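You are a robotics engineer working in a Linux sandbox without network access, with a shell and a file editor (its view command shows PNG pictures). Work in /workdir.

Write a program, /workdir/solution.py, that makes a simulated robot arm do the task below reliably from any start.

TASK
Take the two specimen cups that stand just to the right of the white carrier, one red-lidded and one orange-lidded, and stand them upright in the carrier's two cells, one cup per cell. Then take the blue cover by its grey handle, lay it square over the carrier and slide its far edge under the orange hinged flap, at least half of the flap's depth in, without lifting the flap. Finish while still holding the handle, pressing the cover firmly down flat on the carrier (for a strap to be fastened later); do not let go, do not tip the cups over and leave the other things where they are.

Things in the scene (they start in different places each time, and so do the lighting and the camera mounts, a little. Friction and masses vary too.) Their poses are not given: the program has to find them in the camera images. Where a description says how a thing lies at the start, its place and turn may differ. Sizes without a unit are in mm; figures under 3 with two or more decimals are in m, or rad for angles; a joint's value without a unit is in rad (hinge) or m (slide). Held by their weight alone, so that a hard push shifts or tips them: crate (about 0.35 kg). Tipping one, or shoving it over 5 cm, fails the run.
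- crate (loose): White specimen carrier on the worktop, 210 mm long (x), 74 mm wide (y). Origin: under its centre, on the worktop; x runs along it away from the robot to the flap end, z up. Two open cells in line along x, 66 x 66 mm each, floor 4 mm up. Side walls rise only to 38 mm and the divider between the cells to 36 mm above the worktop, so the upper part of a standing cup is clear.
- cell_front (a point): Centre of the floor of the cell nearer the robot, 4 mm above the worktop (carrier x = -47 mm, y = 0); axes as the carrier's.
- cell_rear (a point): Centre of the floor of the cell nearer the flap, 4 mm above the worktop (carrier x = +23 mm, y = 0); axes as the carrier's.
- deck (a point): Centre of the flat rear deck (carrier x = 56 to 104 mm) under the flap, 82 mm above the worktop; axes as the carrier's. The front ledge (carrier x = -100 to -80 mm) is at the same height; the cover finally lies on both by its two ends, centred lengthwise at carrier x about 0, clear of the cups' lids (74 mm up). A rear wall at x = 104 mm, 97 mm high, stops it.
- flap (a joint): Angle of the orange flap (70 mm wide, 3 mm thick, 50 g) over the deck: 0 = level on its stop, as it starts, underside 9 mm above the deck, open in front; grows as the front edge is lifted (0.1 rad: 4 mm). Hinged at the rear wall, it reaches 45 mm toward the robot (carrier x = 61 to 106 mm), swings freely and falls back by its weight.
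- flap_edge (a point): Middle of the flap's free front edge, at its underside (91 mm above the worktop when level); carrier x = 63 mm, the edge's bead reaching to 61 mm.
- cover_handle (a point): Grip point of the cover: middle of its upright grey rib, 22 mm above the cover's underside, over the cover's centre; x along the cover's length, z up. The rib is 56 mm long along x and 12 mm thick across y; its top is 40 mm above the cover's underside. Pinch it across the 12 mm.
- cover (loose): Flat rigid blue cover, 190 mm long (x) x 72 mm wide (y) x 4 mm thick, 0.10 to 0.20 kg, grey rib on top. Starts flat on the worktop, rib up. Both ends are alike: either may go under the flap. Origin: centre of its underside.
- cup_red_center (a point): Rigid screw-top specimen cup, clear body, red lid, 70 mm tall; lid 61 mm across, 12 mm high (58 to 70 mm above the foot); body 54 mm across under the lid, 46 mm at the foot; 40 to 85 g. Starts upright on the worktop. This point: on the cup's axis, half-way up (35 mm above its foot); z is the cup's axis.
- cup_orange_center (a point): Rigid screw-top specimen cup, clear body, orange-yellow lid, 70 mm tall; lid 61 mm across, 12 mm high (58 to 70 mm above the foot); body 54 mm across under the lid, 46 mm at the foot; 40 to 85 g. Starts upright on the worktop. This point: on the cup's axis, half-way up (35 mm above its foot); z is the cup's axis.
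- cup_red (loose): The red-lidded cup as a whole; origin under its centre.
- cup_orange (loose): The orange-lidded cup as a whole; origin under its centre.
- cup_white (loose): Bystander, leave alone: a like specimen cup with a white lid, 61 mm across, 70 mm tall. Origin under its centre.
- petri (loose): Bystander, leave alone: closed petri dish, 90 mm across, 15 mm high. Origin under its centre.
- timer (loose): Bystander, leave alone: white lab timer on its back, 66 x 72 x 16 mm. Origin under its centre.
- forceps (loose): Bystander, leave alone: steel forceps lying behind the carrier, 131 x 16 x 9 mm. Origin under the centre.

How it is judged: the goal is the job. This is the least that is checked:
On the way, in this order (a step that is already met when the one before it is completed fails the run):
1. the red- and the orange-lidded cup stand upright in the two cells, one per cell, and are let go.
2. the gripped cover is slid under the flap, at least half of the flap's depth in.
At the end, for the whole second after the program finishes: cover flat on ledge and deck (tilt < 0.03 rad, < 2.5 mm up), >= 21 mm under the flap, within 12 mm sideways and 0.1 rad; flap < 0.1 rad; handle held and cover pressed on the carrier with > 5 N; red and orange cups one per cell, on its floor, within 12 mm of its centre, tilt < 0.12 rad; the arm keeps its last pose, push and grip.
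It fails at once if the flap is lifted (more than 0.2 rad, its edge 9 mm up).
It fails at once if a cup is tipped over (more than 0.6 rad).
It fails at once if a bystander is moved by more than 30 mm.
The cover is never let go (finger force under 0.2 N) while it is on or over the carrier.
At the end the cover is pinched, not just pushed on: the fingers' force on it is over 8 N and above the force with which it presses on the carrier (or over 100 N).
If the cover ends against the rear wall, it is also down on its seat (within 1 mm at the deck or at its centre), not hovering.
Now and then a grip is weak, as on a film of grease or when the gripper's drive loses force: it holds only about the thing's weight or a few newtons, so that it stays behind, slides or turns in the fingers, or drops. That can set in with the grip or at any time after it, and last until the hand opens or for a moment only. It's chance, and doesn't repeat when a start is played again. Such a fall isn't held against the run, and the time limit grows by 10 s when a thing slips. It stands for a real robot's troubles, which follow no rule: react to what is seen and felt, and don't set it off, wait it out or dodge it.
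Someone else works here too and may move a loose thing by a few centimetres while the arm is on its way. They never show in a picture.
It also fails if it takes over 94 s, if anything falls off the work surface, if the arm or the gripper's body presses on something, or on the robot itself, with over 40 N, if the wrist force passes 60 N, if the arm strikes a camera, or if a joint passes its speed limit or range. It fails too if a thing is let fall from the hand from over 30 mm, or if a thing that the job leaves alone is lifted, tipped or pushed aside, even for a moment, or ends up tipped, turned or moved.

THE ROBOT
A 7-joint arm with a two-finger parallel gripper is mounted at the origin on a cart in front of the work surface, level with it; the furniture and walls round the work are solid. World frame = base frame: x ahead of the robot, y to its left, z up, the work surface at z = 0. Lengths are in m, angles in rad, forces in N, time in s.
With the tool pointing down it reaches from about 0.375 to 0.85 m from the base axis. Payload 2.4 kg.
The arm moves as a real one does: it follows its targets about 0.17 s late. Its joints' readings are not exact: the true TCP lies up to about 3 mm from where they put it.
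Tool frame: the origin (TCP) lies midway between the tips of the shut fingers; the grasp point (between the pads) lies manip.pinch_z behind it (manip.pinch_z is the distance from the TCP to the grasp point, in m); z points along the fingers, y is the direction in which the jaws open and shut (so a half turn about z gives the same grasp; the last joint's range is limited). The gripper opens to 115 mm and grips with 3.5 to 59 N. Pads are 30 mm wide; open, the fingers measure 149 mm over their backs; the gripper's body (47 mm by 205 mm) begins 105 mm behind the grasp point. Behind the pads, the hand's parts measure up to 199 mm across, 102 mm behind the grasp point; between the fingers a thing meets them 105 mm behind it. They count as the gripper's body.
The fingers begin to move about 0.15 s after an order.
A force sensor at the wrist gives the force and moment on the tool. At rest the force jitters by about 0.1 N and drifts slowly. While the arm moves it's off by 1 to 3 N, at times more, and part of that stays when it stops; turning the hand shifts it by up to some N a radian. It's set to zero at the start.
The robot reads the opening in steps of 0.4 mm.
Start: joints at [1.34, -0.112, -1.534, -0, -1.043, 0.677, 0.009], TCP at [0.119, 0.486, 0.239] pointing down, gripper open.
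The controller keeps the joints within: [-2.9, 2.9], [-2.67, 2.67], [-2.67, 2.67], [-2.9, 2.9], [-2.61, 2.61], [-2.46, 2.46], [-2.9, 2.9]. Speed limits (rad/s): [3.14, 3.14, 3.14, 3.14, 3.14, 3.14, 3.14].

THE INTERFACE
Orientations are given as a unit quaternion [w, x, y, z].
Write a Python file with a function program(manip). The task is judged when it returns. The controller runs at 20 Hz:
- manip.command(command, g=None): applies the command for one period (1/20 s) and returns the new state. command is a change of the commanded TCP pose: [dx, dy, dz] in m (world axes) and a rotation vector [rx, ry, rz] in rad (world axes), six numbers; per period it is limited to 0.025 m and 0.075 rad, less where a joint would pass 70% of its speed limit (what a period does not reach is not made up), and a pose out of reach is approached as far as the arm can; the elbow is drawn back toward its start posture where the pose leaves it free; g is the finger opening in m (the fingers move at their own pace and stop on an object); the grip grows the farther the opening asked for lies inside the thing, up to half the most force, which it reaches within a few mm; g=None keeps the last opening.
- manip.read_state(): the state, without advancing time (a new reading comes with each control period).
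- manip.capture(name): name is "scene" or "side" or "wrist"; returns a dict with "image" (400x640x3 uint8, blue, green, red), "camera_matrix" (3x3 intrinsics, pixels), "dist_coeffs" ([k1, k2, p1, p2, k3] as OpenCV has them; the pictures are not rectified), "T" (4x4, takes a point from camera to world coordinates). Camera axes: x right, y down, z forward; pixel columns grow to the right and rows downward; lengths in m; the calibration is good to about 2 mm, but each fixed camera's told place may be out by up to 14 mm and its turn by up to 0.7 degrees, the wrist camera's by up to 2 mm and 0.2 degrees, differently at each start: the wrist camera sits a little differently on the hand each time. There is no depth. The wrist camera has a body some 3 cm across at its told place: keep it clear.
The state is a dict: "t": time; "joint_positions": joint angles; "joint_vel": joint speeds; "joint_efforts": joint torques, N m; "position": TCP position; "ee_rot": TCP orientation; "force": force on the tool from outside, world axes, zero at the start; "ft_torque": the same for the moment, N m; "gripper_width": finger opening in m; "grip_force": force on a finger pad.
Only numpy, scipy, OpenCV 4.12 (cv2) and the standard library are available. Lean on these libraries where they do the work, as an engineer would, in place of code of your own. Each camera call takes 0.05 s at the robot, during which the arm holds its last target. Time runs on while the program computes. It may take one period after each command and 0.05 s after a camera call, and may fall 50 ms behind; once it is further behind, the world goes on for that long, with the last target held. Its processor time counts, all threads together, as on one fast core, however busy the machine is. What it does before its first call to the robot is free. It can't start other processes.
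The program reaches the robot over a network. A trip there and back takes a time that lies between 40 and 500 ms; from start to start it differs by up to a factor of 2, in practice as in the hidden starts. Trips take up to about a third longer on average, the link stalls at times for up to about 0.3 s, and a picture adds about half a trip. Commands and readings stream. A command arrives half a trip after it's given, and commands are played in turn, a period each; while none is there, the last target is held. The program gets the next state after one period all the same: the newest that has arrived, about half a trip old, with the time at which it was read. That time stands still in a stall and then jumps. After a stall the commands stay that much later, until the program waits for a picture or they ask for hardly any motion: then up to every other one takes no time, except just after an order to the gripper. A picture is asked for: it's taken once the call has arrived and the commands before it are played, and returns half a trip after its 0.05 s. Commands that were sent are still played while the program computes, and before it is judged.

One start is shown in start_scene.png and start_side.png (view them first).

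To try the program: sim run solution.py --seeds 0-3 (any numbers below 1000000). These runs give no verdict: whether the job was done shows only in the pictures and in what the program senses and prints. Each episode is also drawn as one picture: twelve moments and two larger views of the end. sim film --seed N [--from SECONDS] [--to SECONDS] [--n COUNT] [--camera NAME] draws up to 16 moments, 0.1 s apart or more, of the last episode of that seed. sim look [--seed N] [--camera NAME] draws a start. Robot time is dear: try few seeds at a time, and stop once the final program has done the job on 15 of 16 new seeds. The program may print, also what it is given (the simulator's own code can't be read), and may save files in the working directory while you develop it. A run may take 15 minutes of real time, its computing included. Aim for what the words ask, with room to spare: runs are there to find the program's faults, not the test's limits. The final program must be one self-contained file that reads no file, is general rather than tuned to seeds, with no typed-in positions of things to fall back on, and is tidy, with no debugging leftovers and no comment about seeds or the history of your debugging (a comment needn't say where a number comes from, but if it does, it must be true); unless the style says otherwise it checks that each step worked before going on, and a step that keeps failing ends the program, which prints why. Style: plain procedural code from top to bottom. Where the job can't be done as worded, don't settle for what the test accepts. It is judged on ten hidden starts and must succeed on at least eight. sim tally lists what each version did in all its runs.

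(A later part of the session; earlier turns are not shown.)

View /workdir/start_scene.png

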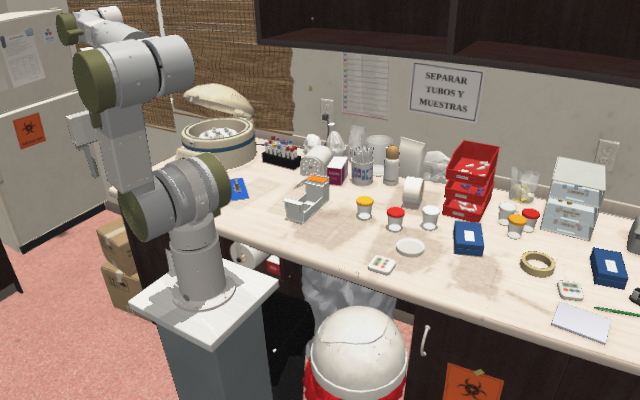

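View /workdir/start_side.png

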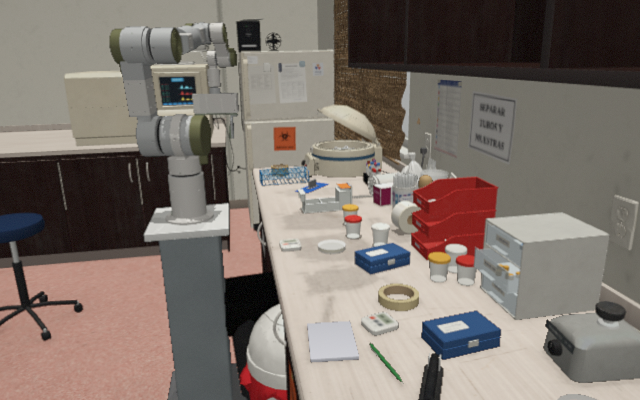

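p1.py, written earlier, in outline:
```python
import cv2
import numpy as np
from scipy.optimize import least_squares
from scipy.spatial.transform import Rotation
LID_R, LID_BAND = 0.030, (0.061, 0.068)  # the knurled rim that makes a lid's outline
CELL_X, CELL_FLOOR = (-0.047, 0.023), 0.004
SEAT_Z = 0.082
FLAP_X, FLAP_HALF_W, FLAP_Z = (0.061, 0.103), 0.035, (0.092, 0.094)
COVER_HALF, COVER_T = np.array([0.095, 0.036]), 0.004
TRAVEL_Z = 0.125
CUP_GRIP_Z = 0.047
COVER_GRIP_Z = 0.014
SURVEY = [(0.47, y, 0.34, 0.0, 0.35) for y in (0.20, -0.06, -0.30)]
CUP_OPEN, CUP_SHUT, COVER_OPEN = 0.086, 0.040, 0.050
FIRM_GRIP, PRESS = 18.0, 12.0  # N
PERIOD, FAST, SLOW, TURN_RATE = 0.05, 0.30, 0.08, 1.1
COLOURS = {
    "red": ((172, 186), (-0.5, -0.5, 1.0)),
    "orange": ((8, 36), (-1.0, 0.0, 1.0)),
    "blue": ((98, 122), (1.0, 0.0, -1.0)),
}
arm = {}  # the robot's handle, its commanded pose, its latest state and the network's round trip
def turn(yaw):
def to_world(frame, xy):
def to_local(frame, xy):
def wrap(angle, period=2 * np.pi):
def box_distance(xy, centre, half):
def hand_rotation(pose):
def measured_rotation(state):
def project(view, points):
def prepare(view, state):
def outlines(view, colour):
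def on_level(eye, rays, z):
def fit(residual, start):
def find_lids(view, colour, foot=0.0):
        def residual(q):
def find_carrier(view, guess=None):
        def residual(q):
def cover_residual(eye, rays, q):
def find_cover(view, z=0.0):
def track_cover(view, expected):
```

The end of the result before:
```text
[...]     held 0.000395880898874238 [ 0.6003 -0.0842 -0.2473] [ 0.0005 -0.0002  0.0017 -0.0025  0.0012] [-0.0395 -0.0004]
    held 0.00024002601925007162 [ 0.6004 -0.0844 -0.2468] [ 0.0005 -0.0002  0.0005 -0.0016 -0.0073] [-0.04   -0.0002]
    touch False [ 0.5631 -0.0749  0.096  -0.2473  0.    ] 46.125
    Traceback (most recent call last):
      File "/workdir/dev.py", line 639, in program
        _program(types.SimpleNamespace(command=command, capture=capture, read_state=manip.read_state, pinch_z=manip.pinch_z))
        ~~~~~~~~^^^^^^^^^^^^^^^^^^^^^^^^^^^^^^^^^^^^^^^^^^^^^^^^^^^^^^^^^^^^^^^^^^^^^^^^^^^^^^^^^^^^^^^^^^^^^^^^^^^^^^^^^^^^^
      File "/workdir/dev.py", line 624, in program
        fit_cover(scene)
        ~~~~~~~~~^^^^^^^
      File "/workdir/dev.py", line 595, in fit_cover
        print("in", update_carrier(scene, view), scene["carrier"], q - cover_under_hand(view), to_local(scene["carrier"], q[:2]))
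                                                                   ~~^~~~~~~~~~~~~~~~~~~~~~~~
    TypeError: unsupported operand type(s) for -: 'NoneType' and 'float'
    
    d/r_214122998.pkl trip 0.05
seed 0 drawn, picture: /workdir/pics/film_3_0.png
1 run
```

```bash
cd /workdir; cat > show.py <<'E'
import sys,pickle,cv2,numpy as np
np.set_printoptions(precision=4,suppress=True,linewidth=200)
log,caps=pickle.load(open(sys.argv[1],'rb'));a,b=map(float,sys.argv[2:4])
st=int(sys.argv[4]) if len(sys.argv)>4 else 0
from scipy.spatial.transform import Rotation as R
if st:
  for g,gr,s in [l for l in log if a<=l[2]['t']<=b][::st]: print('%.2f'%s['t'],g[:4],gr,s['position'],R.from_quat(s['ee_rot'],scalar_first=True).as_matrix()[:2,2],s['force'].round(1),s['ft_torque'].round(2),'%.4f %.1f'%(s['gripper_width'],s['grip_force']))
im=[cv2.putText(c['image'].copy(),'%.1f'%c['s']['t'],(5,25),0,.8,(0,255,0),2) for c in caps if a<=c['s']['t']<=b]
while len(im)%3 or not im: im.append(np.zeros((400,640,3),'u1'))
cv2.imwrite('v.png',np.vstack([np.hstack(im[i:i+3]) for i in range(0,len(im),3)]))
E
python3 show.py d/r_214122998.pkl 44.5 50 1;python3 show.py d/r_214122998.pkl 10 20 3; python3 show.py d/r_214122998.pkl 0 50
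```

View /workdir/v.png

```text
44.52 [ 0.5631 -0.0749  0.102  -0.2473] None [ 0.5607 -0.0743  0.0989] [-0.0037  0.0009] [ 0.5 -0.7 -2.4] [-0.04  0.03  0.01] 0.0120 29.5
44.57 [ 0.5631 -0.0749  0.102  -0.2473] None [ 0.5613 -0.0744  0.0993] [-0.0028  0.0007] [ 0.2 -0.8 -2.4] [-0.06  0.02  0.01] 0.0120 29.5
44.62 [ 0.5631 -0.0749  0.102  -0.2473] None [ 0.5623 -0.0745  0.1001] [-0.0009  0.0004] [ 0.8 -1.6 -1.7] [-0.08 -0.    0.01] 0.0120 29.5
44.67 [ 0.5631 -0.0749  0.102  -0.2473] None [ 0.5628 -0.0746  0.1006] [0.0002 0.0003] [ 0.8 -1.1 -1.8] [-0.07  0.    0.  ] 0.0120 29.5
44.72 [ 0.5631 -0.0749  0.102  -0.2473] None [ 0.5631 -0.0746  0.1008] [0.0007 0.0003] [ 0.6 -1.  -2.2] [-0.05  0.    0.01] 0.0120 29.5
44.77 [ 0.5631 -0.0749  0.1019 -0.2473] None [ 0.5632 -0.0746  0.101 ] [0.0008 0.0002] [ 0.2 -1.  -2.2] [-0.07  0.01  0.01] 0.0120 29.5
44.83 [ 0.5631 -0.0749  0.1017 -0.2473] None [ 0.5631 -0.0746  0.1011] [0.0005 0.0003] [ 0.2 -0.8 -2.2] [-0.06  0.    0.01] 0.0120 29.5
44.88 [ 0.5631 -0.0749  0.1014 -0.2473] None [ 0.563  -0.0746  0.1012] [0.0002 0.0003] [ 0.3 -1.  -2.1] [-0.06  0.02  0.02] 0.0120 29.5
44.92 [ 0.5631 -0.0749  0.101  -0.2473] None [ 0.5631 -0.0746  0.1012] [0.0002 0.0003] [ 0.5 -0.9 -2.1] [-0.06 -0.01  0.02] 0.0120 29.5
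44.98 [ 0.5631 -0.0749  0.1006 -0.2473] None [ 0.563  -0.0746  0.1012] [0.0001 0.0003] [ 0.5 -1.  -2.2] [-0.07  0.01  0.01] 0.0120 29.5
45.02 [ 0.5631 -0.0749  0.1002 -0.2473] None [ 0.563  -0.0746  0.1011] [-0.      0.0003] [ 0.4 -1.1 -1.9] [-0.05  0.02  0.01] 0.0120 29.5
45.07 [ 0.5631 -0.0749  0.0998 -0.2473] None [ 0.5632 -0.0746  0.1009] [0.0001 0.0003] [ 0.6 -1.1 -2. ] [-0.07 -0.    0.01] 0.0120 29.5
45.12 [ 0.5631 -0.0749  0.0994 -0.2473] None [ 0.5632 -0.0746  0.1006] [-0.      0.0003] [ 0.3 -1.2 -2.1] [-0.06  0.01  0.01] 0.0120 29.5
45.17 [ 0.5631 -0.0749  0.099  -0.2473] None [ 0.5632 -0.0746  0.1005] [-0.0001  0.0004] [ 0.2 -1.2 -2.2] [-0.06  0.02  0.01] 0.0120 29.5
45.23 [ 0.5631 -0.0749  0.0986 -0.2473] None [ 0.5634 -0.0747  0.1003] [-0.0001  0.0004] [ 0.5 -1.3 -2.1] [-0.07  0.    0.01] 0.0120 29.5
45.27 [ 0.5631 -0.0749  0.0982 -0.2473] None [ 0.5634 -0.0747  0.1002] [-0.0001  0.0004] [ 0.3 -1.2 -2.1] [-0.05  0.01  0.01] 0.0120 29.5
45.33 [ 0.5631 -0.0749  0.0978 -0.2473] None [ 0.5635 -0.0747  0.1   ] [-0.0001  0.0004] [ 0.4 -1.  -2.2] [-0.05 -0.    0.01] 0.0120 29.5
45.35 [ 0.5631 -0.0749  0.0974 -0.2473] None [ 0.5635 -0.0747  0.0999] [-0.0001  0.0004] [ 0.4 -1.2 -2.1] [-0.06  0.    0.01] 0.0120 29.5
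45.41 [ 0.5631 -0.0749  0.097  -0.2473] None [ 0.5636 -0.0747  0.0998] [-0.0001  0.0004] [ 0.4 -1.  -2.2] [-0.06  0.   -0.  ] 0.0120 29.5
45.48 [ 0.5631 -0.0749  0.0966 -0.2473] None [ 0.5638 -0.0747  0.0995] [0.0003 0.0003] [-0.1 -1.2 -2.1] [-0.06  0.    0.02] 0.0120 29.5
45.52 [ 0.5631 -0.0749  0.0962 -0.2473] None [ 0.564  -0.0748  0.0989] [0.0009 0.0002] [ 0.6 -1.2 -2. ] [-0.05 -0.02  0.01] 0.0120 29.5
45.56 [ 0.5631 -0.0749  0.0958 -0.2473] None [ 0.5639 -0.0749  0.0984] [0.0008 0.0002] [ 0.3 -1.7 -2. ] [-0.06 -0.03  0.01] 0.0120 29.5
45.56 [ 0.5631 -0.0749  0.0954 -0.2473] None [ 0.5639 -0.0749  0.0984] [0.0008 0.0002] [ 0.3 -1.7 -2. ] [-0.06 -0.03  0.01] 0.0120 29.5
45.67 [ 0.5631 -0.0749  0.095  -0.2473] None [ 0.5629 -0.0748  0.0965] [-0.0009  0.0005] [ 0.2 -1.  -2.2] [-0.07  0.03  0.  ] 0.0120 29.5
45.73 [ 0.5631 -0.0749  0.0946 -0.2473] None [ 0.5629 -0.0748  0.0959] [-0.0009  0.0005] [ 0.3 -0.9 -2. ] [-0.06  0.    0.02] 0.0120 29.5
45.77 [ 0.5631 -0.0749  0.0942 -0.2473] None [ 0.5629 -0.0749  0.0955] [-0.0008  0.0004] [ 0.4 -1.  -2. ] [-0.07  0.01  0.02] 0.0120 29.5
45.82 [ 0.5631 -0.0749  0.0938 -0.2473] None [ 0.5628 -0.0748  0.0952] [-0.0008  0.0004] [ 0.3 -0.9 -1.9] [-0.06  0.02  0.  ] 0.0120 29.5
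45.87 [ 0.5631 -0.0749  0.0934 -0.2473] None [ 0.5629 -0.0749  0.0951] [-0.0007  0.0004] [ 0.3 -1.  -0. ] [0.01 0.13 0.03] 0.0120 29.5
45.92 [ 0.5631 -0.0749  0.093  -0.2473] None [ 0.5629 -0.0748  0.095 ] [-0.0006  0.0005] [-0.1 -1.3  1.4] [-0.02  0.26  0.04] 0.0120 29.5
45.98 [ 0.5631 -0.0749  0.0926 -0.2473] None [ 0.5629 -0.0749  0.095 ] [-0.0006  0.0005] [-0.3 -1.2  3.6] [0.06 0.39 0.05] 0.0120 29.5
46.02 [ 0.5631 -0.0749  0.0935 -0.2473] None [ 0.5629 -0.0749  0.095 ] [-0.0006  0.0005] [-1.1 -1.4  6.1] [0.1  0.54 0.04] 0.0120 29.5
46.08 [ 0.5631 -0.0749  0.0943 -0.2473] None [ 0.5629 -0.0749  0.0949] [-0.0006  0.0005] [-1.6 -1.2  8.4] [0.17 0.65 0.03] 0.0120 29.5
46.12 [ 0.5631 -0.0749  0.0952 -0.2473] None [ 0.5629 -0.0749  0.0949] [-0.0006  0.0004] [-2.1 -1.3 10.4] [0.17 0.74 0.04] 0.0120 29.5
46.17 [ 0.5631 -0.0749  0.096  -0.2473] None [ 0.5629 -0.0749  0.0949] [-0.0007  0.0004] [-2.  -1.2 10.4] [0.18 0.76 0.04] 0.0120 29.5
46.23 [ 0.5631 -0.0749  0.0964 -0.2473] None [ 0.5629 -0.0749  0.0949] [-0.0007  0.0005] [-2.1 -1.2 10.5] [0.18 0.76 0.04] 0.0120 29.5
46.27 [ 0.5631 -0.0749  0.0968 -0.2473] None [ 0.5629 -0.0749  0.0949] [-0.0007  0.0004] [-2.1 -1.3 10.4] [0.18 0.76 0.06] 0.0120 29.5
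46.32 [ 0.5631 -0.0749  0.0972 -0.2473] None [ 0.5629 -0.0749  0.0949] [-0.0006  0.0005] [-2.1 -1.3 10.3] [0.19 0.76 0.03] 0.0120 29.5
46.38 [ 0.5631 -0.0749  0.0975 -0.2473] None [ 0.5629 -0.0749  0.0949] [-0.0007  0.0004] [-2.  -1.3 10.4] [0.17 0.77 0.03] 0.0120 29.5
46.42 [ 0.5631 -0.0749  0.0975 -0.2473] None [ 0.5629 -0.0749  0.0949] [-0.0007  0.0005] [-2.1 -1.1 10.3] [0.17 0.76 0.04] 0.0120 29.5
46.47 [ 0.5631 -0.0749  0.0975 -0.2473] None [ 0.5629 -0.0749  0.0949] [-0.0007  0.0004] [-1.9 -1.2 10.3] [0.18 0.76 0.05] 0.0120 29.5
46.52 [ 0.5631 -0.0749  0.0975 -0.2473] None [ 0.5629 -0.0749  0.0949] [-0.0007  0.0004] [-2.  -1.1 10.3] [0.18 0.75 0.04] 0.0120 29.5
46.57 [ 0.5631 -0.0749  0.0975 -0.2473] None [ 0.5629 -0.0749  0.0949] [-0.0007  0.0004] [-2.2 -1.1 10.6] [0.17 0.76 0.04] 0.0120 29.5
46.62 [ 0.5631 -0.0749  0.0975 -0.2473] None [ 0.5629 -0.0749  0.0949] [-0.0007  0.0004] [-2.2 -1.3 10.3] [0.18 0.76 0.04] 0.0120 29.5
46.67 [ 0.5631 -0.0749  0.0975 -0.2473] None [ 0.5629 -0.0749  0.0949] [-0.0007  0.0004] [-2.1 -1.1 10.3] [0.17 0.77 0.05] 0.0120 29.5
46.73 [ 0.5631 -0.0749  0.0975 -0.2473] None [ 0.5629 -0.0749  0.0949] [-0.0007  0.0004] [-2.  -1.1 10.3] [0.17 0.76 0.03] 0.0120 29.5
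46.77 [ 0.5635 -0.075   0.0975 -0.2473] None [ 0.5629 -0.0749  0.0949] [-0.0006  0.0004] [-2.1 -1.2 10.3] [0.18 0.77 0.04] 0.0120 29.5
46.83 [ 0.5645 -0.0752  0.0975 -0.2473] None [ 0.5629 -0.0749  0.0949] [-0.0007  0.0005] [-2.  -1.3 10.3] [0.18 0.77 0.04] 0.0120 29.5
46.88 [ 0.566  -0.0756  0.0975 -0.2473] None [ 0.5629 -0.0749  0.0949] [-0.0007  0.0004] [-2.1 -1.2 10.4] [0.18 0.76 0.04] 0.0120 29.5
46.92 [ 0.5679 -0.0761  0.0975 -0.2473] None [ 0.5629 -0.0749  0.0949] [-0.0007  0.0005] [-2.1 -1.2  9.3] [0.16 0.75 0.04] 0.0120 29.5
46.98 [ 0.5699 -0.0766  0.0975 -0.2473] None [ 0.5629 -0.0749  0.095 ] [-0.0014  0.0005] [-2.1 -1.   6.4] [0.08 0.7  0.03] 0.0120 29.5
47.02 [ 0.5718 -0.0771  0.0975 -0.2473] None [ 0.5634 -0.0748  0.095 ] [-0.0022  0.0009] [-2.2 -0.8  6.1] [0.23 0.57 0.03] 0.0120 29.5
47.08 [ 0.5737 -0.0776  0.0975 -0.2473] None [ 0.5645 -0.0749  0.095 ] [-0.0026  0.0012] [-2.6 -0.5  6.8] [0.29 0.52 0.04] 0.0120 29.5
47.10 [ 0.5757 -0.078   0.0975 -0.2473] None [ 0.5653 -0.0751  0.095 ] [-0.0025  0.0013] [-2.3 -0.   6.7] [0.3  0.5  0.03] 0.0120 29.5
47.17 [ 0.5776 -0.0785  0.0975 -0.2473] None [ 0.5681 -0.0757  0.095 ] [-0.0022  0.0014] [-1.9 -0.5  6.4] [0.31 0.53 0.03] 0.0120 29.5
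47.23 [ 0.5795 -0.079   0.0975 -0.2473] None [ 0.57   -0.0761  0.095 ] [-0.0023  0.0014] [-1.5 -0.3  6.2] [0.32 0.52 0.03] 0.0120 29.5
47.27 [ 0.5815 -0.0795  0.0975 -0.2473] None [ 0.5719 -0.0766  0.095 ] [-0.0023  0.0014] [-2.3  0.   7. ] [0.33 0.53 0.03] 0.0120 29.5
47.31 [ 0.5834 -0.08    0.0975 -0.2473] None [ 0.5731 -0.077   0.095 ] [-0.0023  0.0014] [-1.4 -0.1  7.2] [0.33 0.53 0.04] 0.0120 29.5
47.38 [ 0.5854 -0.0805  0.0975 -0.2473] None [ 0.5757 -0.0776  0.095 ] [-0.0024  0.0014] [-1.8 -0.1  7.6] [0.33 0.53 0.03] 0.0120 29.5
47.42 [ 0.5873 -0.081   0.0975 -0.2473] None [ 0.5776 -0.0781  0.095 ] [-0.0024  0.0014] [-1.8 -0.4  7.6] [0.33 0.52 0.04] 0.0120 29.5
47.48 [ 0.5892 -0.0815  0.0975 -0.2473] None [ 0.5796 -0.0786  0.095 ] [-0.0024  0.0014] [-2.5 -0.2  7.4] [0.33 0.53 0.04] 0.0120 29.5
47.52 [ 0.5912 -0.082   0.0975 -0.2473] None [ 0.5815 -0.0791  0.095 ] [-0.0025  0.0014] [-2.1 -0.3  7. ] [0.35 0.53 0.03] 0.0120 29.5
47.58 [ 0.5931 -0.0824  0.0975 -0.2473] None [ 0.5834 -0.0795  0.095 ] [-0.0025  0.0014] [-2.3 -0.8  7.6] [0.33 0.55 0.03] 0.0120 29.5
47.62 [ 0.5951 -0.0829  0.0975 -0.2473] None [ 0.5854 -0.08    0.095 ] [-0.0025  0.0014] [-2.6 -0.3  7.3] [0.34 0.53 0.03] 0.0120 29.5
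47.67 [ 0.597  -0.0834  0.0975 -0.2473] None [ 0.587  -0.0804  0.095 ] [-0.0025  0.0014] [-2.4 -0.4  7.6] [0.33 0.55 0.03] 0.0120 29.5
47.73 [ 0.5985 -0.0838  0.0975 -0.2473] None [ 0.5892 -0.081   0.095 ] [-0.0026  0.0015] [-2.2 -0.   8. ] [0.34 0.55 0.04] 0.0120 29.5
47.77 [ 0.5994 -0.084   0.0975 -0.2473] None [ 0.5912 -0.0815  0.095 ] [-0.0026  0.0015] [-2.3 -0.1  8.2] [0.35 0.56 0.04] 0.0120 29.5
47.83 [ 0.5999 -0.0842  0.0975 -0.2473] None [ 0.5931 -0.082   0.095 ] [-0.0025  0.0014] [-1.6  0.1  8.6] [0.36 0.55 0.02] 0.0120 29.5
47.86 [ 0.5999 -0.0842  0.0975 -0.2473] None [ 0.5942 -0.0823  0.095 ] [-0.0025  0.0014] [-1.7  0.   8.7] [0.37 0.57 0.03] 0.0120 29.5
47.92 [ 0.5999 -0.0842  0.0975 -0.2473] None [ 0.596  -0.0827  0.095 ] [-0.0025  0.0014] [-1.6  0.1  9. ] [0.38 0.59 0.02] 0.0120 29.5
47.98 [ 0.5999 -0.0842  0.0975 -0.2473] None [ 0.5968 -0.083   0.095 ] [-0.0025  0.0014] [-2.   0.1  9.1] [0.36 0.58 0.02] 0.0120 29.5
48.02 [ 0.5999 -0.0842  0.0975 -0.2473] None [ 0.5973 -0.0831  0.095 ] [-0.0026  0.0015] [-2.1  0.   9.4] [0.36 0.58 0.03] 0.0120 29.5
48.08 [ 0.5999 -0.0842  0.0975 -0.2473] None [ 0.5976 -0.0831  0.095 ] [-0.0027  0.0015] [-2.4 -0.2  8.8] [0.35 0.57 0.03] 0.0120 29.5
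48.12 [ 0.5999 -0.0842  0.0975 -0.2473] None [ 0.5978 -0.0832  0.095 ] [-0.0026  0.0014] [-2.4 -0.3  8.6] [0.34 0.58 0.03] 0.0120 29.5
48.17 [ 0.5999 -0.0842  0.0975 -0.2473] None [ 0.5979 -0.0832  0.095 ] [-0.0026  0.0014] [-2.3 -0.4  8.5] [0.34 0.56 0.03] 0.0120 29.5
48.22 [ 0.5999 -0.0842  0.0975 -0.2473] None [ 0.5979 -0.0832  0.095 ] [-0.0026  0.0014] [-2.3 -0.3  8.4] [0.34 0.57 0.02] 0.0120 29.5
10.05 [ 0.5675 -0.2723  0.047  -0.2492] None [ 0.5671 -0.2731  0.0468] [-0.0003 -0.    ] [ 0.3 -1.1 -0.4] [-0.06  0.    0.01] 0.0861 0.0
10.20 [ 0.5675 -0.2723  0.047  -0.2492] None [ 0.5671 -0.2731  0.0466] [-0.0004  0.    ] [ 0.4 -1.1 -0.3] [-0.07 -0.01  0.02] 0.0839 0.0
10.34 [ 0.5675 -0.2723  0.047  -0.2492] None [ 0.5671 -0.2731  0.0465] [-0.0004  0.    ] [ 0.5 -1.2 -0.3] [-0.07  0.    0.01] 0.0686 0.0
10.49 [ 0.5675 -0.2723  0.047  -0.2492] None [ 0.5671 -0.2731  0.0465] [-0.0003  0.    ] [ 0.4 -1.1  0. ] [-0.04 -0.    0.02] 0.0606 29.5
10.65 [ 0.5675 -0.2723  0.047  -0.2492] None [ 0.5672 -0.2731  0.0465] [-0.0003 -0.    ] [ 0.4 -0.9  0.4] [-0.04  0.03  0.01] 0.0606 29.5
10.78 [ 0.5675 -0.2723  0.0534 -0.2492] None [ 0.5672 -0.2731  0.0465] [-0.0003 -0.    ] [ 0.3 -1.1  0.5] [-0.03  0.03  0.01] 0.0606 29.5
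10.95 [ 0.5675 -0.2723  0.0695 -0.2492] None [ 0.5653 -0.2722  0.0468] [-0.0044  0.0021] [ 1.8 -1.8 -2.2] [-0.08 -0.08  0.02] 0.0606 29.5
11.10 [ 0.5675 -0.2723  0.0877 -0.2492] None [ 0.5644 -0.2718  0.0623] [-0.0071  0.0032] [ 0.5 -2.2 -2.1] [-0.06 -0.01 -0.  ] 0.0606 29.5
11.25 [ 0.5675 -0.2723  0.0963 -0.2492] None [ 0.5684 -0.2737  0.0847] [ 0.0025 -0.0014] [ 0.7 -0.7  0. ] [-0.06 -0.01  0.01] 0.0606 29.5
11.40 [ 0.5675 -0.2681  0.097  -0.2492] None [ 0.5675 -0.2732  0.0938] [ 0.0008 -0.0006] [ 0.5 -1.3 -0.9] [-0.07 -0.01  0.  ] 0.0606 29.5
11.55 [ 0.5673 -0.2509  0.097  -0.2492] None [ 0.5664 -0.2714  0.0964] [-0.0005 -0.0004] [-0.2 -2.1 -1.7] [-0.15  0.07 -0.  ] 0.0606 29.5
11.70 [ 0.567  -0.2224  0.097  -0.2492] None [ 0.567  -0.2557  0.0986] [-0.0003 -0.0003] [ 0.  -2.7 -0.3] [-0.14  0.    0.02] 0.0606 29.5
11.85 [ 0.5667 -0.1924  0.097  -0.2492] None [ 0.5663 -0.2278  0.0972] [-0.0019  0.0007] [-0.2 -2.  -0.4] [-0.06 -0.    0.  ] 0.0606 29.5
12.00 [ 0.5664 -0.1697  0.097  -0.2492] None [ 0.5667 -0.1982  0.0974] [-0.0006  0.0002] [ 0.9 -1.7 -1.9] [-0.03 -0.    0.01] 0.0606 29.5
12.15 [ 0.5663 -0.1599  0.097  -0.2492] None [ 0.5664 -0.1745  0.0972] [-0.0005  0.0003] [ 1.4 -0.7 -1.3] [ 0.   -0.02  0.  ] 0.0606 29.5
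12.30 [ 0.5663 -0.1594  0.097  -0.2492] None [ 0.566  -0.1629  0.0968] [-0.0006  0.0003] [ 0.2 -0.1 -1.3] [0.01 0.   0.01] 0.0606 29.5
12.45 [ 0.5663 -0.1594  0.097  -0.2492] None [ 0.5657 -0.1609  0.0964] [-0.0009  0.0002] [ 0.1 -1.  -0.8] [-0.05 -0.01  0.01] 0.0606 29.5
12.74 [ 0.5663 -0.1594  0.097  -0.2492] None [ 0.5656 -0.1604  0.0963] [-0.001   0.0002] [ 0.5 -1.1 -0.9] [-0.06 -0.    0.02] 0.0606 29.5
12.89 [ 0.5656 -0.1531  0.097  -0.2489] None [ 0.5656 -0.1599  0.0964] [-0.0009 -0.    ] [ 0.4 -1.5 -1.1] [-0.1   0.01  0.  ] 0.0606 29.5
13.04 [ 0.5639 -0.1371  0.097  -0.2483] None [ 0.5649 -0.1539  0.0963] [-0.001  -0.0001] [ 0.9 -2.  -0.7] [-0.13 -0.01  0.01] 0.0606 29.5
13.18 [ 0.5615 -0.1147  0.097  -0.2473] None [ 0.5636 -0.14    0.0965] [-0.0008 -0.0001] [ 0.5 -1.2 -0.7] [-0.11 -0.01  0.02] 0.0606 29.5
13.34 [ 0.5591 -0.0928  0.097  -0.2464] None [ 0.5614 -0.1176  0.0968] [-0.0006  0.0001] [ 1.  -1.2 -0.9] [-0.05  0.01  0.01] 0.0606 29.5
13.49 [ 0.5575 -0.0781  0.097  -0.2459] None [ 0.5593 -0.0969  0.0968] [-0.0004  0.0005] [-0.5 -0.4 -1.4] [-0.03  0.01  0.01] 0.0606 29.5
13.64 [ 0.5569 -0.0731  0.097  -0.2456] None [ 0.5575 -0.0815  0.0968] [-0.0004  0.0005] [-0.1 -0.6 -1.5] [-0.01  0.    0.01] 0.0606 29.5
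13.78 [ 0.5569 -0.0731  0.097  -0.2456] None [ 0.5567 -0.0751  0.0966] [-0.0006  0.0005] [ 0.5 -0.7 -0.8] [-0.02  0.01  0.  ] 0.0606 29.5
13.94 [ 0.5569 -0.0731  0.097  -0.2456] None [ 0.5564 -0.0741  0.0964] [-0.0008  0.0004] [ 0.2 -1.  -1. ] [-0.06  0.    0.02] 0.0606 29.5
14.23 [ 0.5569 -0.0731  0.097  -0.2456] None [ 0.5563 -0.0738  0.0964] [-0.0008  0.0004] [ 0.3 -1.  -0.9] [-0.05  0.01 -0.01] 0.0606 29.5
14.38 [ 0.5568 -0.0731  0.097  -0.2458] None [ 0.5564 -0.0734  0.0965] [-0.0007  0.0003] [ 0.4 -1.2 -0.8] [-0.07  0.    0.01] 0.0606 29.5
14.53 [ 0.5564 -0.0732  0.097  -0.2463] None [ 0.5566 -0.0727  0.0968] [-0.0002  0.0003] [ 0.6 -1.  -0.9] [-0.06  0.01  0.01] 0.0606 29.5
14.68 [ 0.5564 -0.0732  0.091  -0.2463] None [ 0.5568 -0.0727  0.0972] [0.0008 0.0001] [ 0.6 -1.1 -0.8] [-0.06 -0.03  0.02] 0.0606 29.5
14.82 [ 0.5564 -0.0732  0.079  -0.2463] None [ 0.5556 -0.0726  0.094 ] [0.0002 0.0002] [-0.4 -0.8 -0.7] [-0.06  0.05  0.01] 0.0606 29.5
14.98 [ 0.5564 -0.0732  0.067  -0.2463] None [ 0.5571 -0.0728  0.0836] [ 0.0036 -0.0002] [-0.  -0.9 -1.3] [-0.07 -0.01  0.01] 0.0606 29.5
15.13 [ 0.5564 -0.0732  0.058  -0.2463] None [ 0.5559 -0.0726  0.0697] [-0.0004  0.0003] [-0.8 -0.7 -1.3] [-0.07 -0.01  0.01] 0.0606 29.5
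15.28 [ 0.5564 -0.0732  0.057  -0.2463] None [ 0.5555 -0.0726  0.0599] [-0.002   0.0005] [ 0.5 -0.8 -1.6] [-0.06 -0.   -0.  ] 0.0606 29.5
15.43 [ 0.5564 -0.0732  0.057  -0.2463] None [ 0.5563 -0.0727  0.0577] [-0.0002  0.0003] [ 0.6 -1.1 -1.2] [-0.07 -0.01  0.01] 0.0606 29.5
15.58 [ 0.5564 -0.0732  0.057  -0.2463] None [ 0.5568 -0.0727  0.0576] [0.0009 0.0001] [ 0.4 -1.3 -1.1] [-0.06 -0.    0.  ] 0.0606 29.5
15.72 [ 0.5564 -0.0732  0.0559 -0.2463] None [ 0.5567 -0.0727  0.0575] [0.0007 0.0001] [ 0.6 -1.1 -1. ] [-0.05  0.   -0.  ] 0.0606 29.5
15.88 [ 0.5564 -0.0732  0.0536 -0.2463] None [ 0.5567 -0.0727  0.0563] [0.0006 0.0001] [ 0.5 -1.  -1. ] [-0.06  0.01  0.02] 0.0606 29.5
16.03 [ 0.5564 -0.0732  0.0514 -0.2463] None [ 0.5564 -0.0727  0.054 ] [0.     0.0002] [ 0.7 -1.  -0.9] [-0.07 -0.    0.02] 0.0606 29.5
16.18 [ 0.5564 -0.0732  0.0494 -0.2463] None [ 0.5564 -0.0727  0.0518] [-0.      0.0002] [ 0.4 -1.1 -0.9] [-0.06 -0.01  0.01] 0.0606 29.5
16.33 [ 0.5564 -0.0732  0.049  -0.2463] None [ 0.5569 -0.0728  0.0505] [ 0.001 -0.   ] [ 0.4 -1.1  4. ] [-0.14  0.08  0.  ] 0.0606 29.5
16.48 [ 0.5564 -0.0732  0.0508 -0.2463] None [ 0.5569 -0.0728  0.0505] [ 0.001 -0.   ] [-0.5 -0.9  5.1] [-0.09  0.2  -0.  ] 0.0606 29.5
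16.63 [ 0.5564 -0.0732  0.0515 -0.2463] None [ 0.5569 -0.0728  0.0504] [ 0.001 -0.   ] [-0.6 -0.9  5.1] [-0.1  0.2 -0. ] 0.0606 29.5
16.77 [ 0.5564 -0.0732  0.0515 -0.2463] None [ 0.5569 -0.0728  0.0505] [ 0.001 -0.   ] [-0.6 -0.9  5.1] [-0.09  0.2  -0.01] 0.0610 12.9
16.93 [ 0.5564 -0.0732  0.0515 -0.2463] None [ 0.5568 -0.0727  0.0499] [0.0007 0.0001] [ 1.3 -1.6 -0.6] [-0.06 -0.03  0.02] 0.0763 0.0
17.08 [ 0.5564 -0.0732  0.0515 -0.2463] None [ 0.5563 -0.0727  0.0495] [-0.0004  0.0003] [ 0.3 -1.1 -0.4] [-0.05  0.01 -0.  ] 0.0854 0.0
17.22 [ 0.5564 -0.0732  0.0515 -0.2463] None [ 0.5568 -0.0727  0.05  ] [0.0008 0.0001] [ 0.5 -1.1 -0.4] [-0.07  0.    0.  ] 0.0861 0.0
17.38 [ 0.5564 -0.0732  0.0529 -0.2463] None [ 0.5563 -0.0727  0.0501] [-0.0005  0.0002] [ 0.7 -1.3 -0.2] [-0.05 -0.01 -0.  ] 0.0861 0.0
17.53 [ 0.5564 -0.0732  0.0657 -0.2463] None [ 0.5546 -0.0725  0.0505] [-0.0038  0.0007] [ 0.7 -0.9 -1.8] [-0.07 -0.02  0.01] 0.0861 0.0
17.68 [ 0.5564 -0.0732  0.0915 -0.2463] None [ 0.5532 -0.0723  0.0589] [-0.0066  0.0011] [-0.7 -0.  -1.6] [-0.06  0.03  0.01] 0.0861 0.0
17.83 [ 0.5564 -0.0732  0.1144 -0.2463] None [ 0.5559 -0.0726  0.0837] [-0.0012  0.0004] [ 0.8 -0.5 -0.4] [-0.05 -0.    0.01] 0.0861 0.0
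17.98 [ 0.5564 -0.0732  0.1245 -0.2463] None [ 0.5582 -0.0729  0.109 ] [ 0.0044 -0.0004] [-0.7 -0.1  0.5] [-0.06 -0.02  0.  ] 0.0861 0.0
18.13 [ 0.5626 -0.0748  0.125  -0.2463] None [ 0.5574 -0.0728  0.1218] [ 0.0028 -0.0002] [-0.2 -1.1 -0.1] [-0.05 -0.    0.  ] 0.0861 0.0
18.28 [ 0.5814 -0.0796  0.125  -0.2463] None [ 0.5601 -0.073   0.1271] [0.0003 0.0002] [-0.2 -1.   0. ] [-0.03  0.1   0.  ] 0.0861 0.0
18.38 [ 0.5983 -0.0839  0.125  -0.2463] None [ 0.5698 -0.0743  0.1278] [ 0.0024 -0.0001] [ 1.  -0.4  1.2] [-0.06  0.    0.01] 0.0861 0.0
18.57 [ 0.6005 -0.0845  0.125  -0.2463] None [ 0.5914 -0.0795  0.125 ] [-0.0005  0.0003] [ 1.  -0.8 -0.1] [-0.08 -0.11  0.01] 0.0861 0.0
18.73 [ 0.6005 -0.0845  0.125  -0.2463] None [ 0.5982 -0.0822  0.1245] [-0.0017  0.0005] [ 0.5 -1.  -0.4] [-0.07 -0.03  0.01] 0.0861 0.0
18.88 [ 0.6005 -0.0845  0.125  -0.2463] None [ 0.5999 -0.0832  0.1254] [-0.0003  0.0003] [ 0.7 -0.9 -0.3] [-0.08 -0.01  0.02] 0.0861 0.0
19.18 [ 0.5944 -0.0867  0.125  -0.2404] 0.086 [ 0.6003 -0.0839  0.1253] [0.     0.0003] [ 0.5 -0.8 -0.4] [-0.06 -0.01  0.01] 0.0861 0.0
19.33 [ 0.5703 -0.0955  0.125  -0.217 ] 0.086 [ 0.5953 -0.0868  0.1245] [0.0006 0.0004] [ 1.2 -1.4 -1.6] [-0.04 -0.12  0.01] 0.0861 0.0
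19.48 [ 0.53   -0.1101  0.125  -0.1781] 0.086 [ 0.5718 -0.0952  0.1248] [-0.0009  0.0005] [ 0.2 -1.2 -0.6] [-0.04 -0.05  0.01] 0.0861 0.0
19.63 [ 0.4877 -0.1255  0.125  -0.1372] 0.086 [ 0.5367 -0.1086  0.1263] [0.0006 0.0002] [-0.1  0.3 -0.5] [-0.05 -0.02  0.01] 0.0861 0.0
19.77 [ 0.4575 -0.1365  0.125  -0.108 ] 0.086 [ 0.4986 -0.1229  0.1275] [ 0.0014 -0.0003] [ 0.2 -1.1 -0.4] [-0.08  0.05  0.01] 0.0861 0.0
19.92 [ 0.4455 -0.1409  0.125  -0.0964] None [ 0.4682 -0.1339  0.1282] [ 0.0025 -0.0007] [-0.7 -2.1 -0.1] [-0.08  0.09  0.  ] 0.0861 0.0
```

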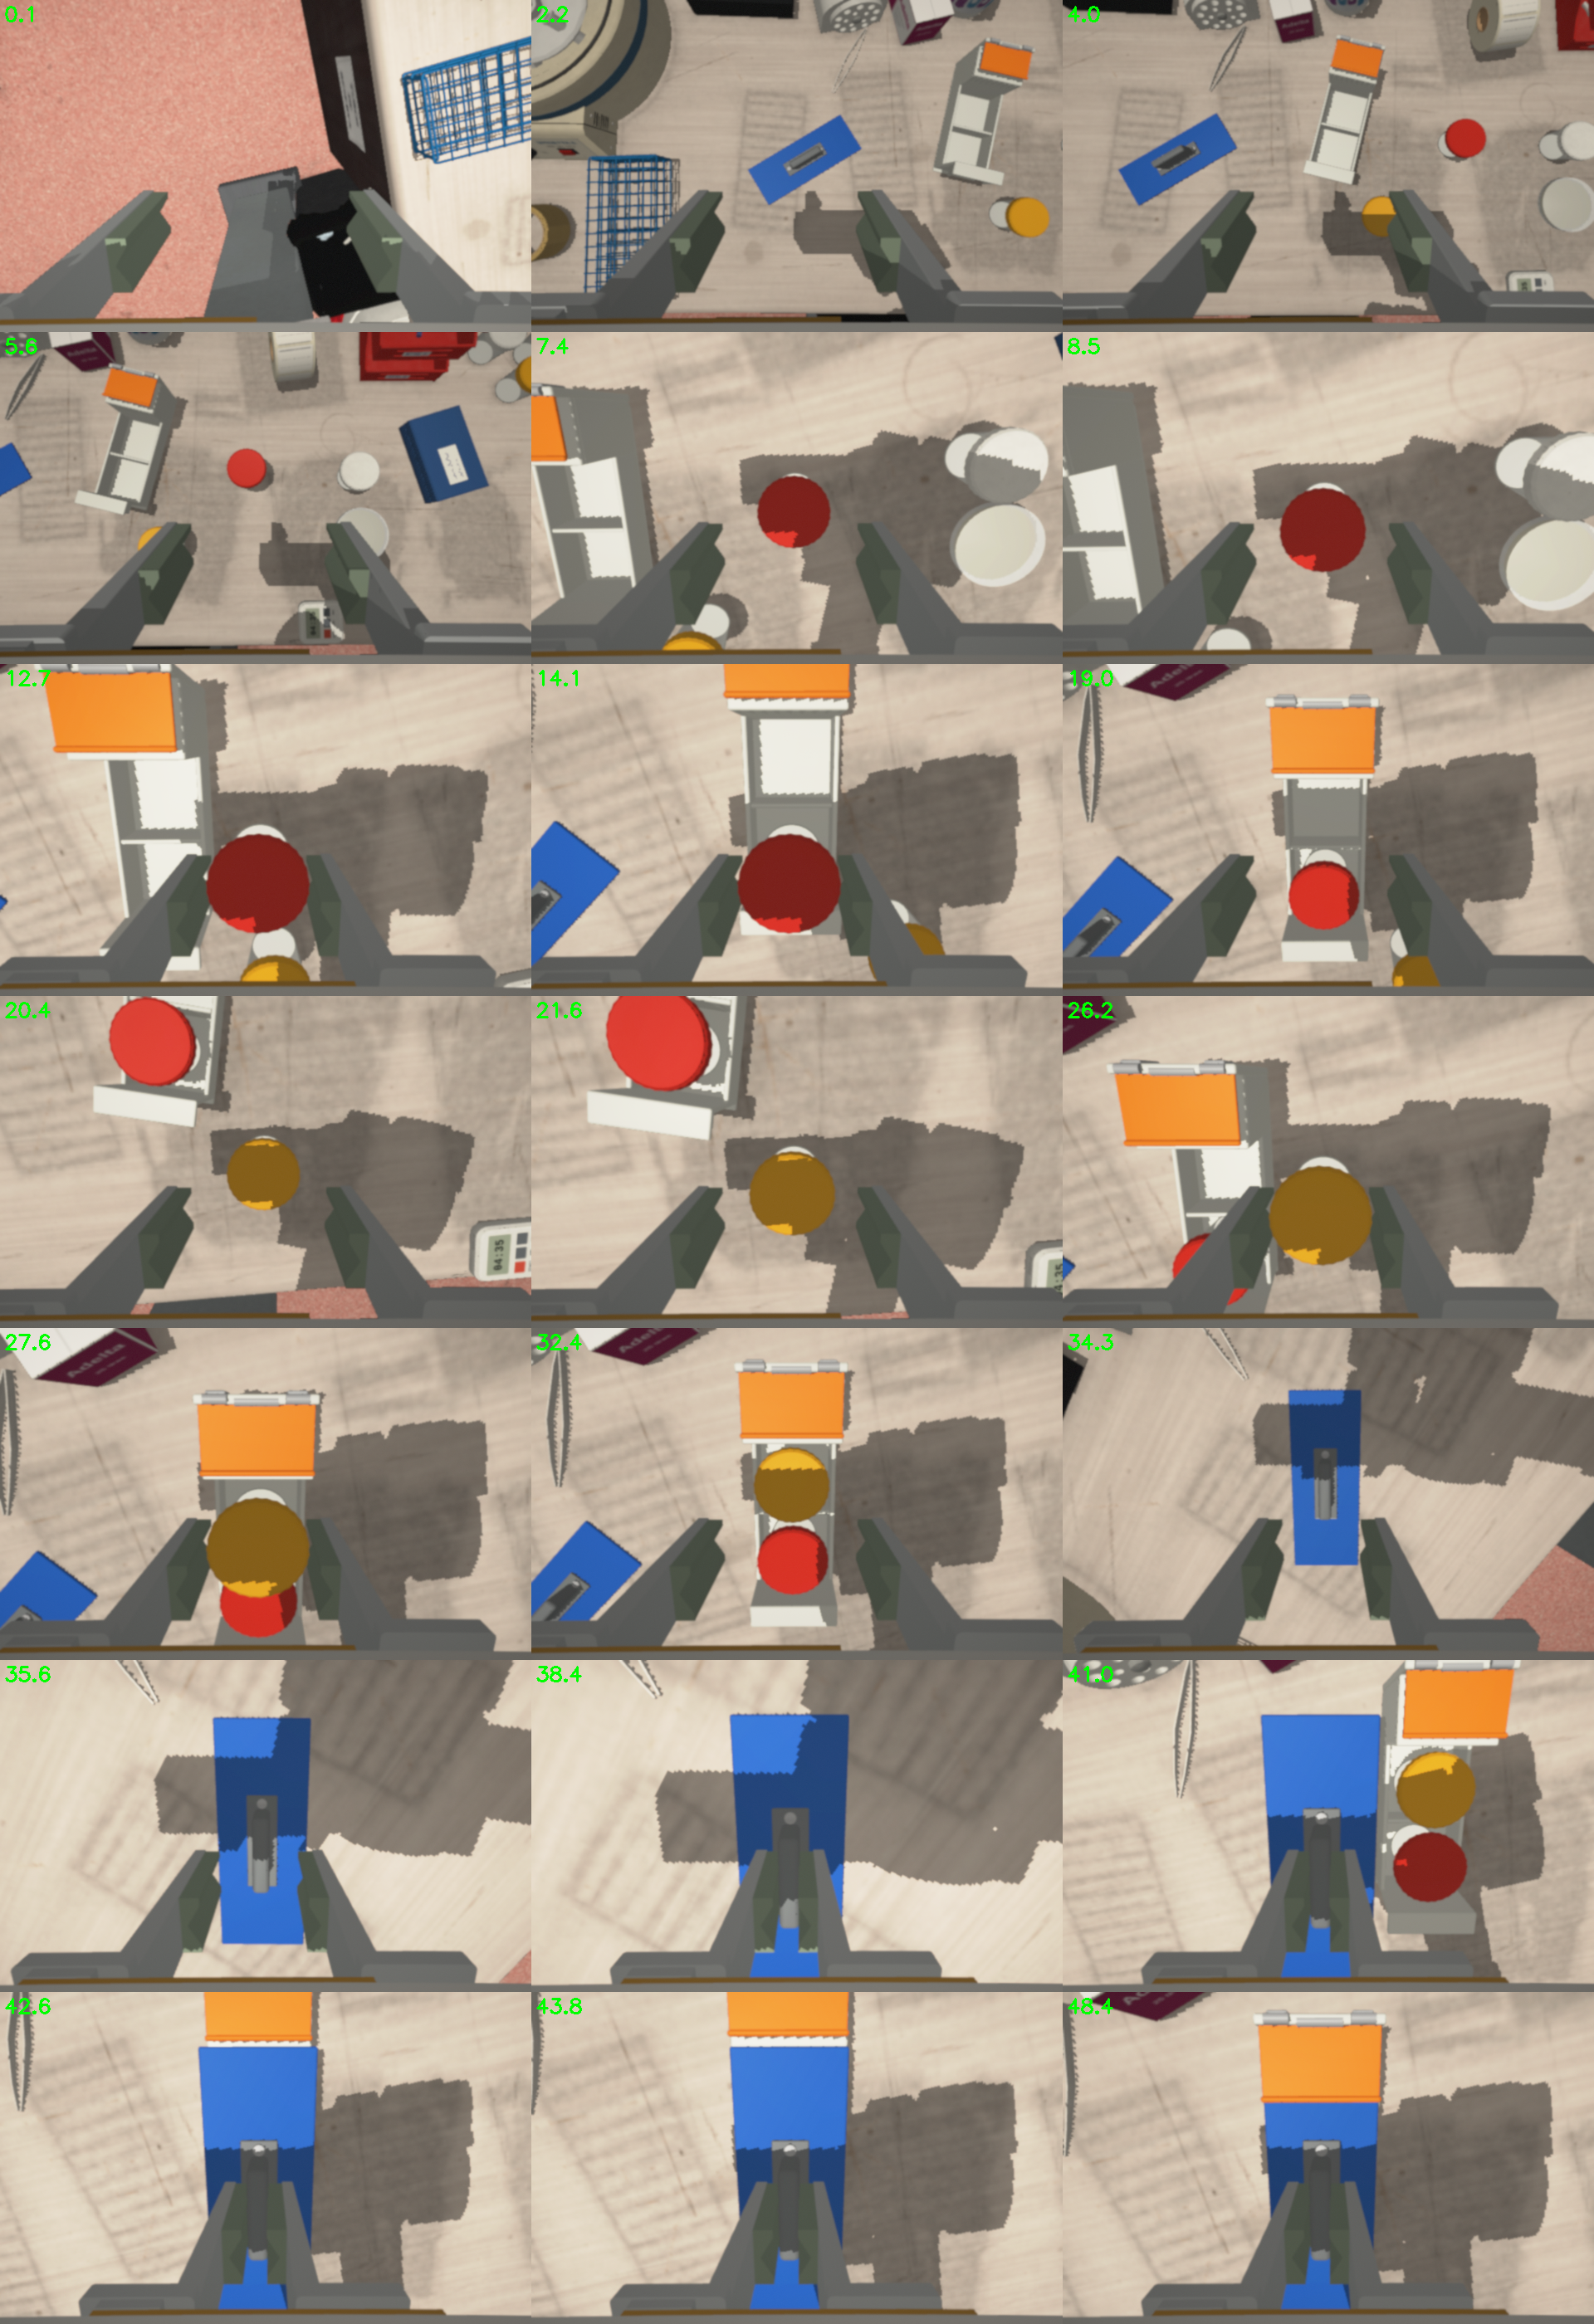

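```bash
cd /workdir; cat > t.py <<'E'
from p1 import *
import pickle
np.set_printoptions(precision=4,suppress=True,linewidth=200)
log,caps=pickle.load(open('d/r_214122998.pkl','rb'))
out=[]
for c in caps[-7:]:
    v=prepare(c,c['s']);a=v['rot'].apply([-1,0,0]);e=v['T'][:3,3]
    z=v['tcp'][2]-.013 if c['s']['grip_force']>5 else 0
    ex=np.r_[v['tcp'][:2],np.arctan2(a[1],a[0]),z,0]
    q=track_cover(v,ex); q=ex if q is None else q
    R=np.vstack(outlines(v,'blue'));P=to_local(q,on_level(e,R,q[3]+.004+q[4]*.03))
    f=P[(abs(P[:,1])<.008)&(P[:,0]>.02)&(P[:,0]<.05)]
    s=P[(P[:,0]>.015)&(P[:,0]<.033)&(abs(P[:,1])<.02)]
    print(to_local(q,e[:2]),np.median(f[:,0]) if len(f) else 0,[np.median(s[s[:,1]*k>0,1]) for k in(1,-1)] if len(s) else 0)
    out.append(cv2.resize(c['image'][130:380,250:380],None,fx=3,fy=3,interpolation=cv2.INTER_CUBIC))
cv2.imwrite('v.png',np.hstack(out[:5]))
E
python3 t.py
```

View /workdir/v.png

```text
[ 0.0806 -0.0089] 0 0
[ 0.081  -0.0072] 0 0
[ 0.0819 -0.0074] 0.03752432504151166 [np.float64(0.012423434333354896), np.float64(-0.012174146662777758)]
[ 0.0822 -0.0076] 0.03750418547518622 [np.float64(0.012506268768684475), np.float64(-0.012210597348126668)]
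[ 0.0819 -0.0075] 0.03766661512804493 [np.float64(0.012574898709625946), np.float64(-0.01210092748183551)]
[ 0.0819 -0.0077] 0.037737173322601354 [np.float64(0.012452140300824956), np.float64(-0.01214974947757879)]
[ 0.0831 -0.0079] 0.038872334289122054 [np.float64(0.01219753532958303), np.float64(-0.01204438240948317)]
```

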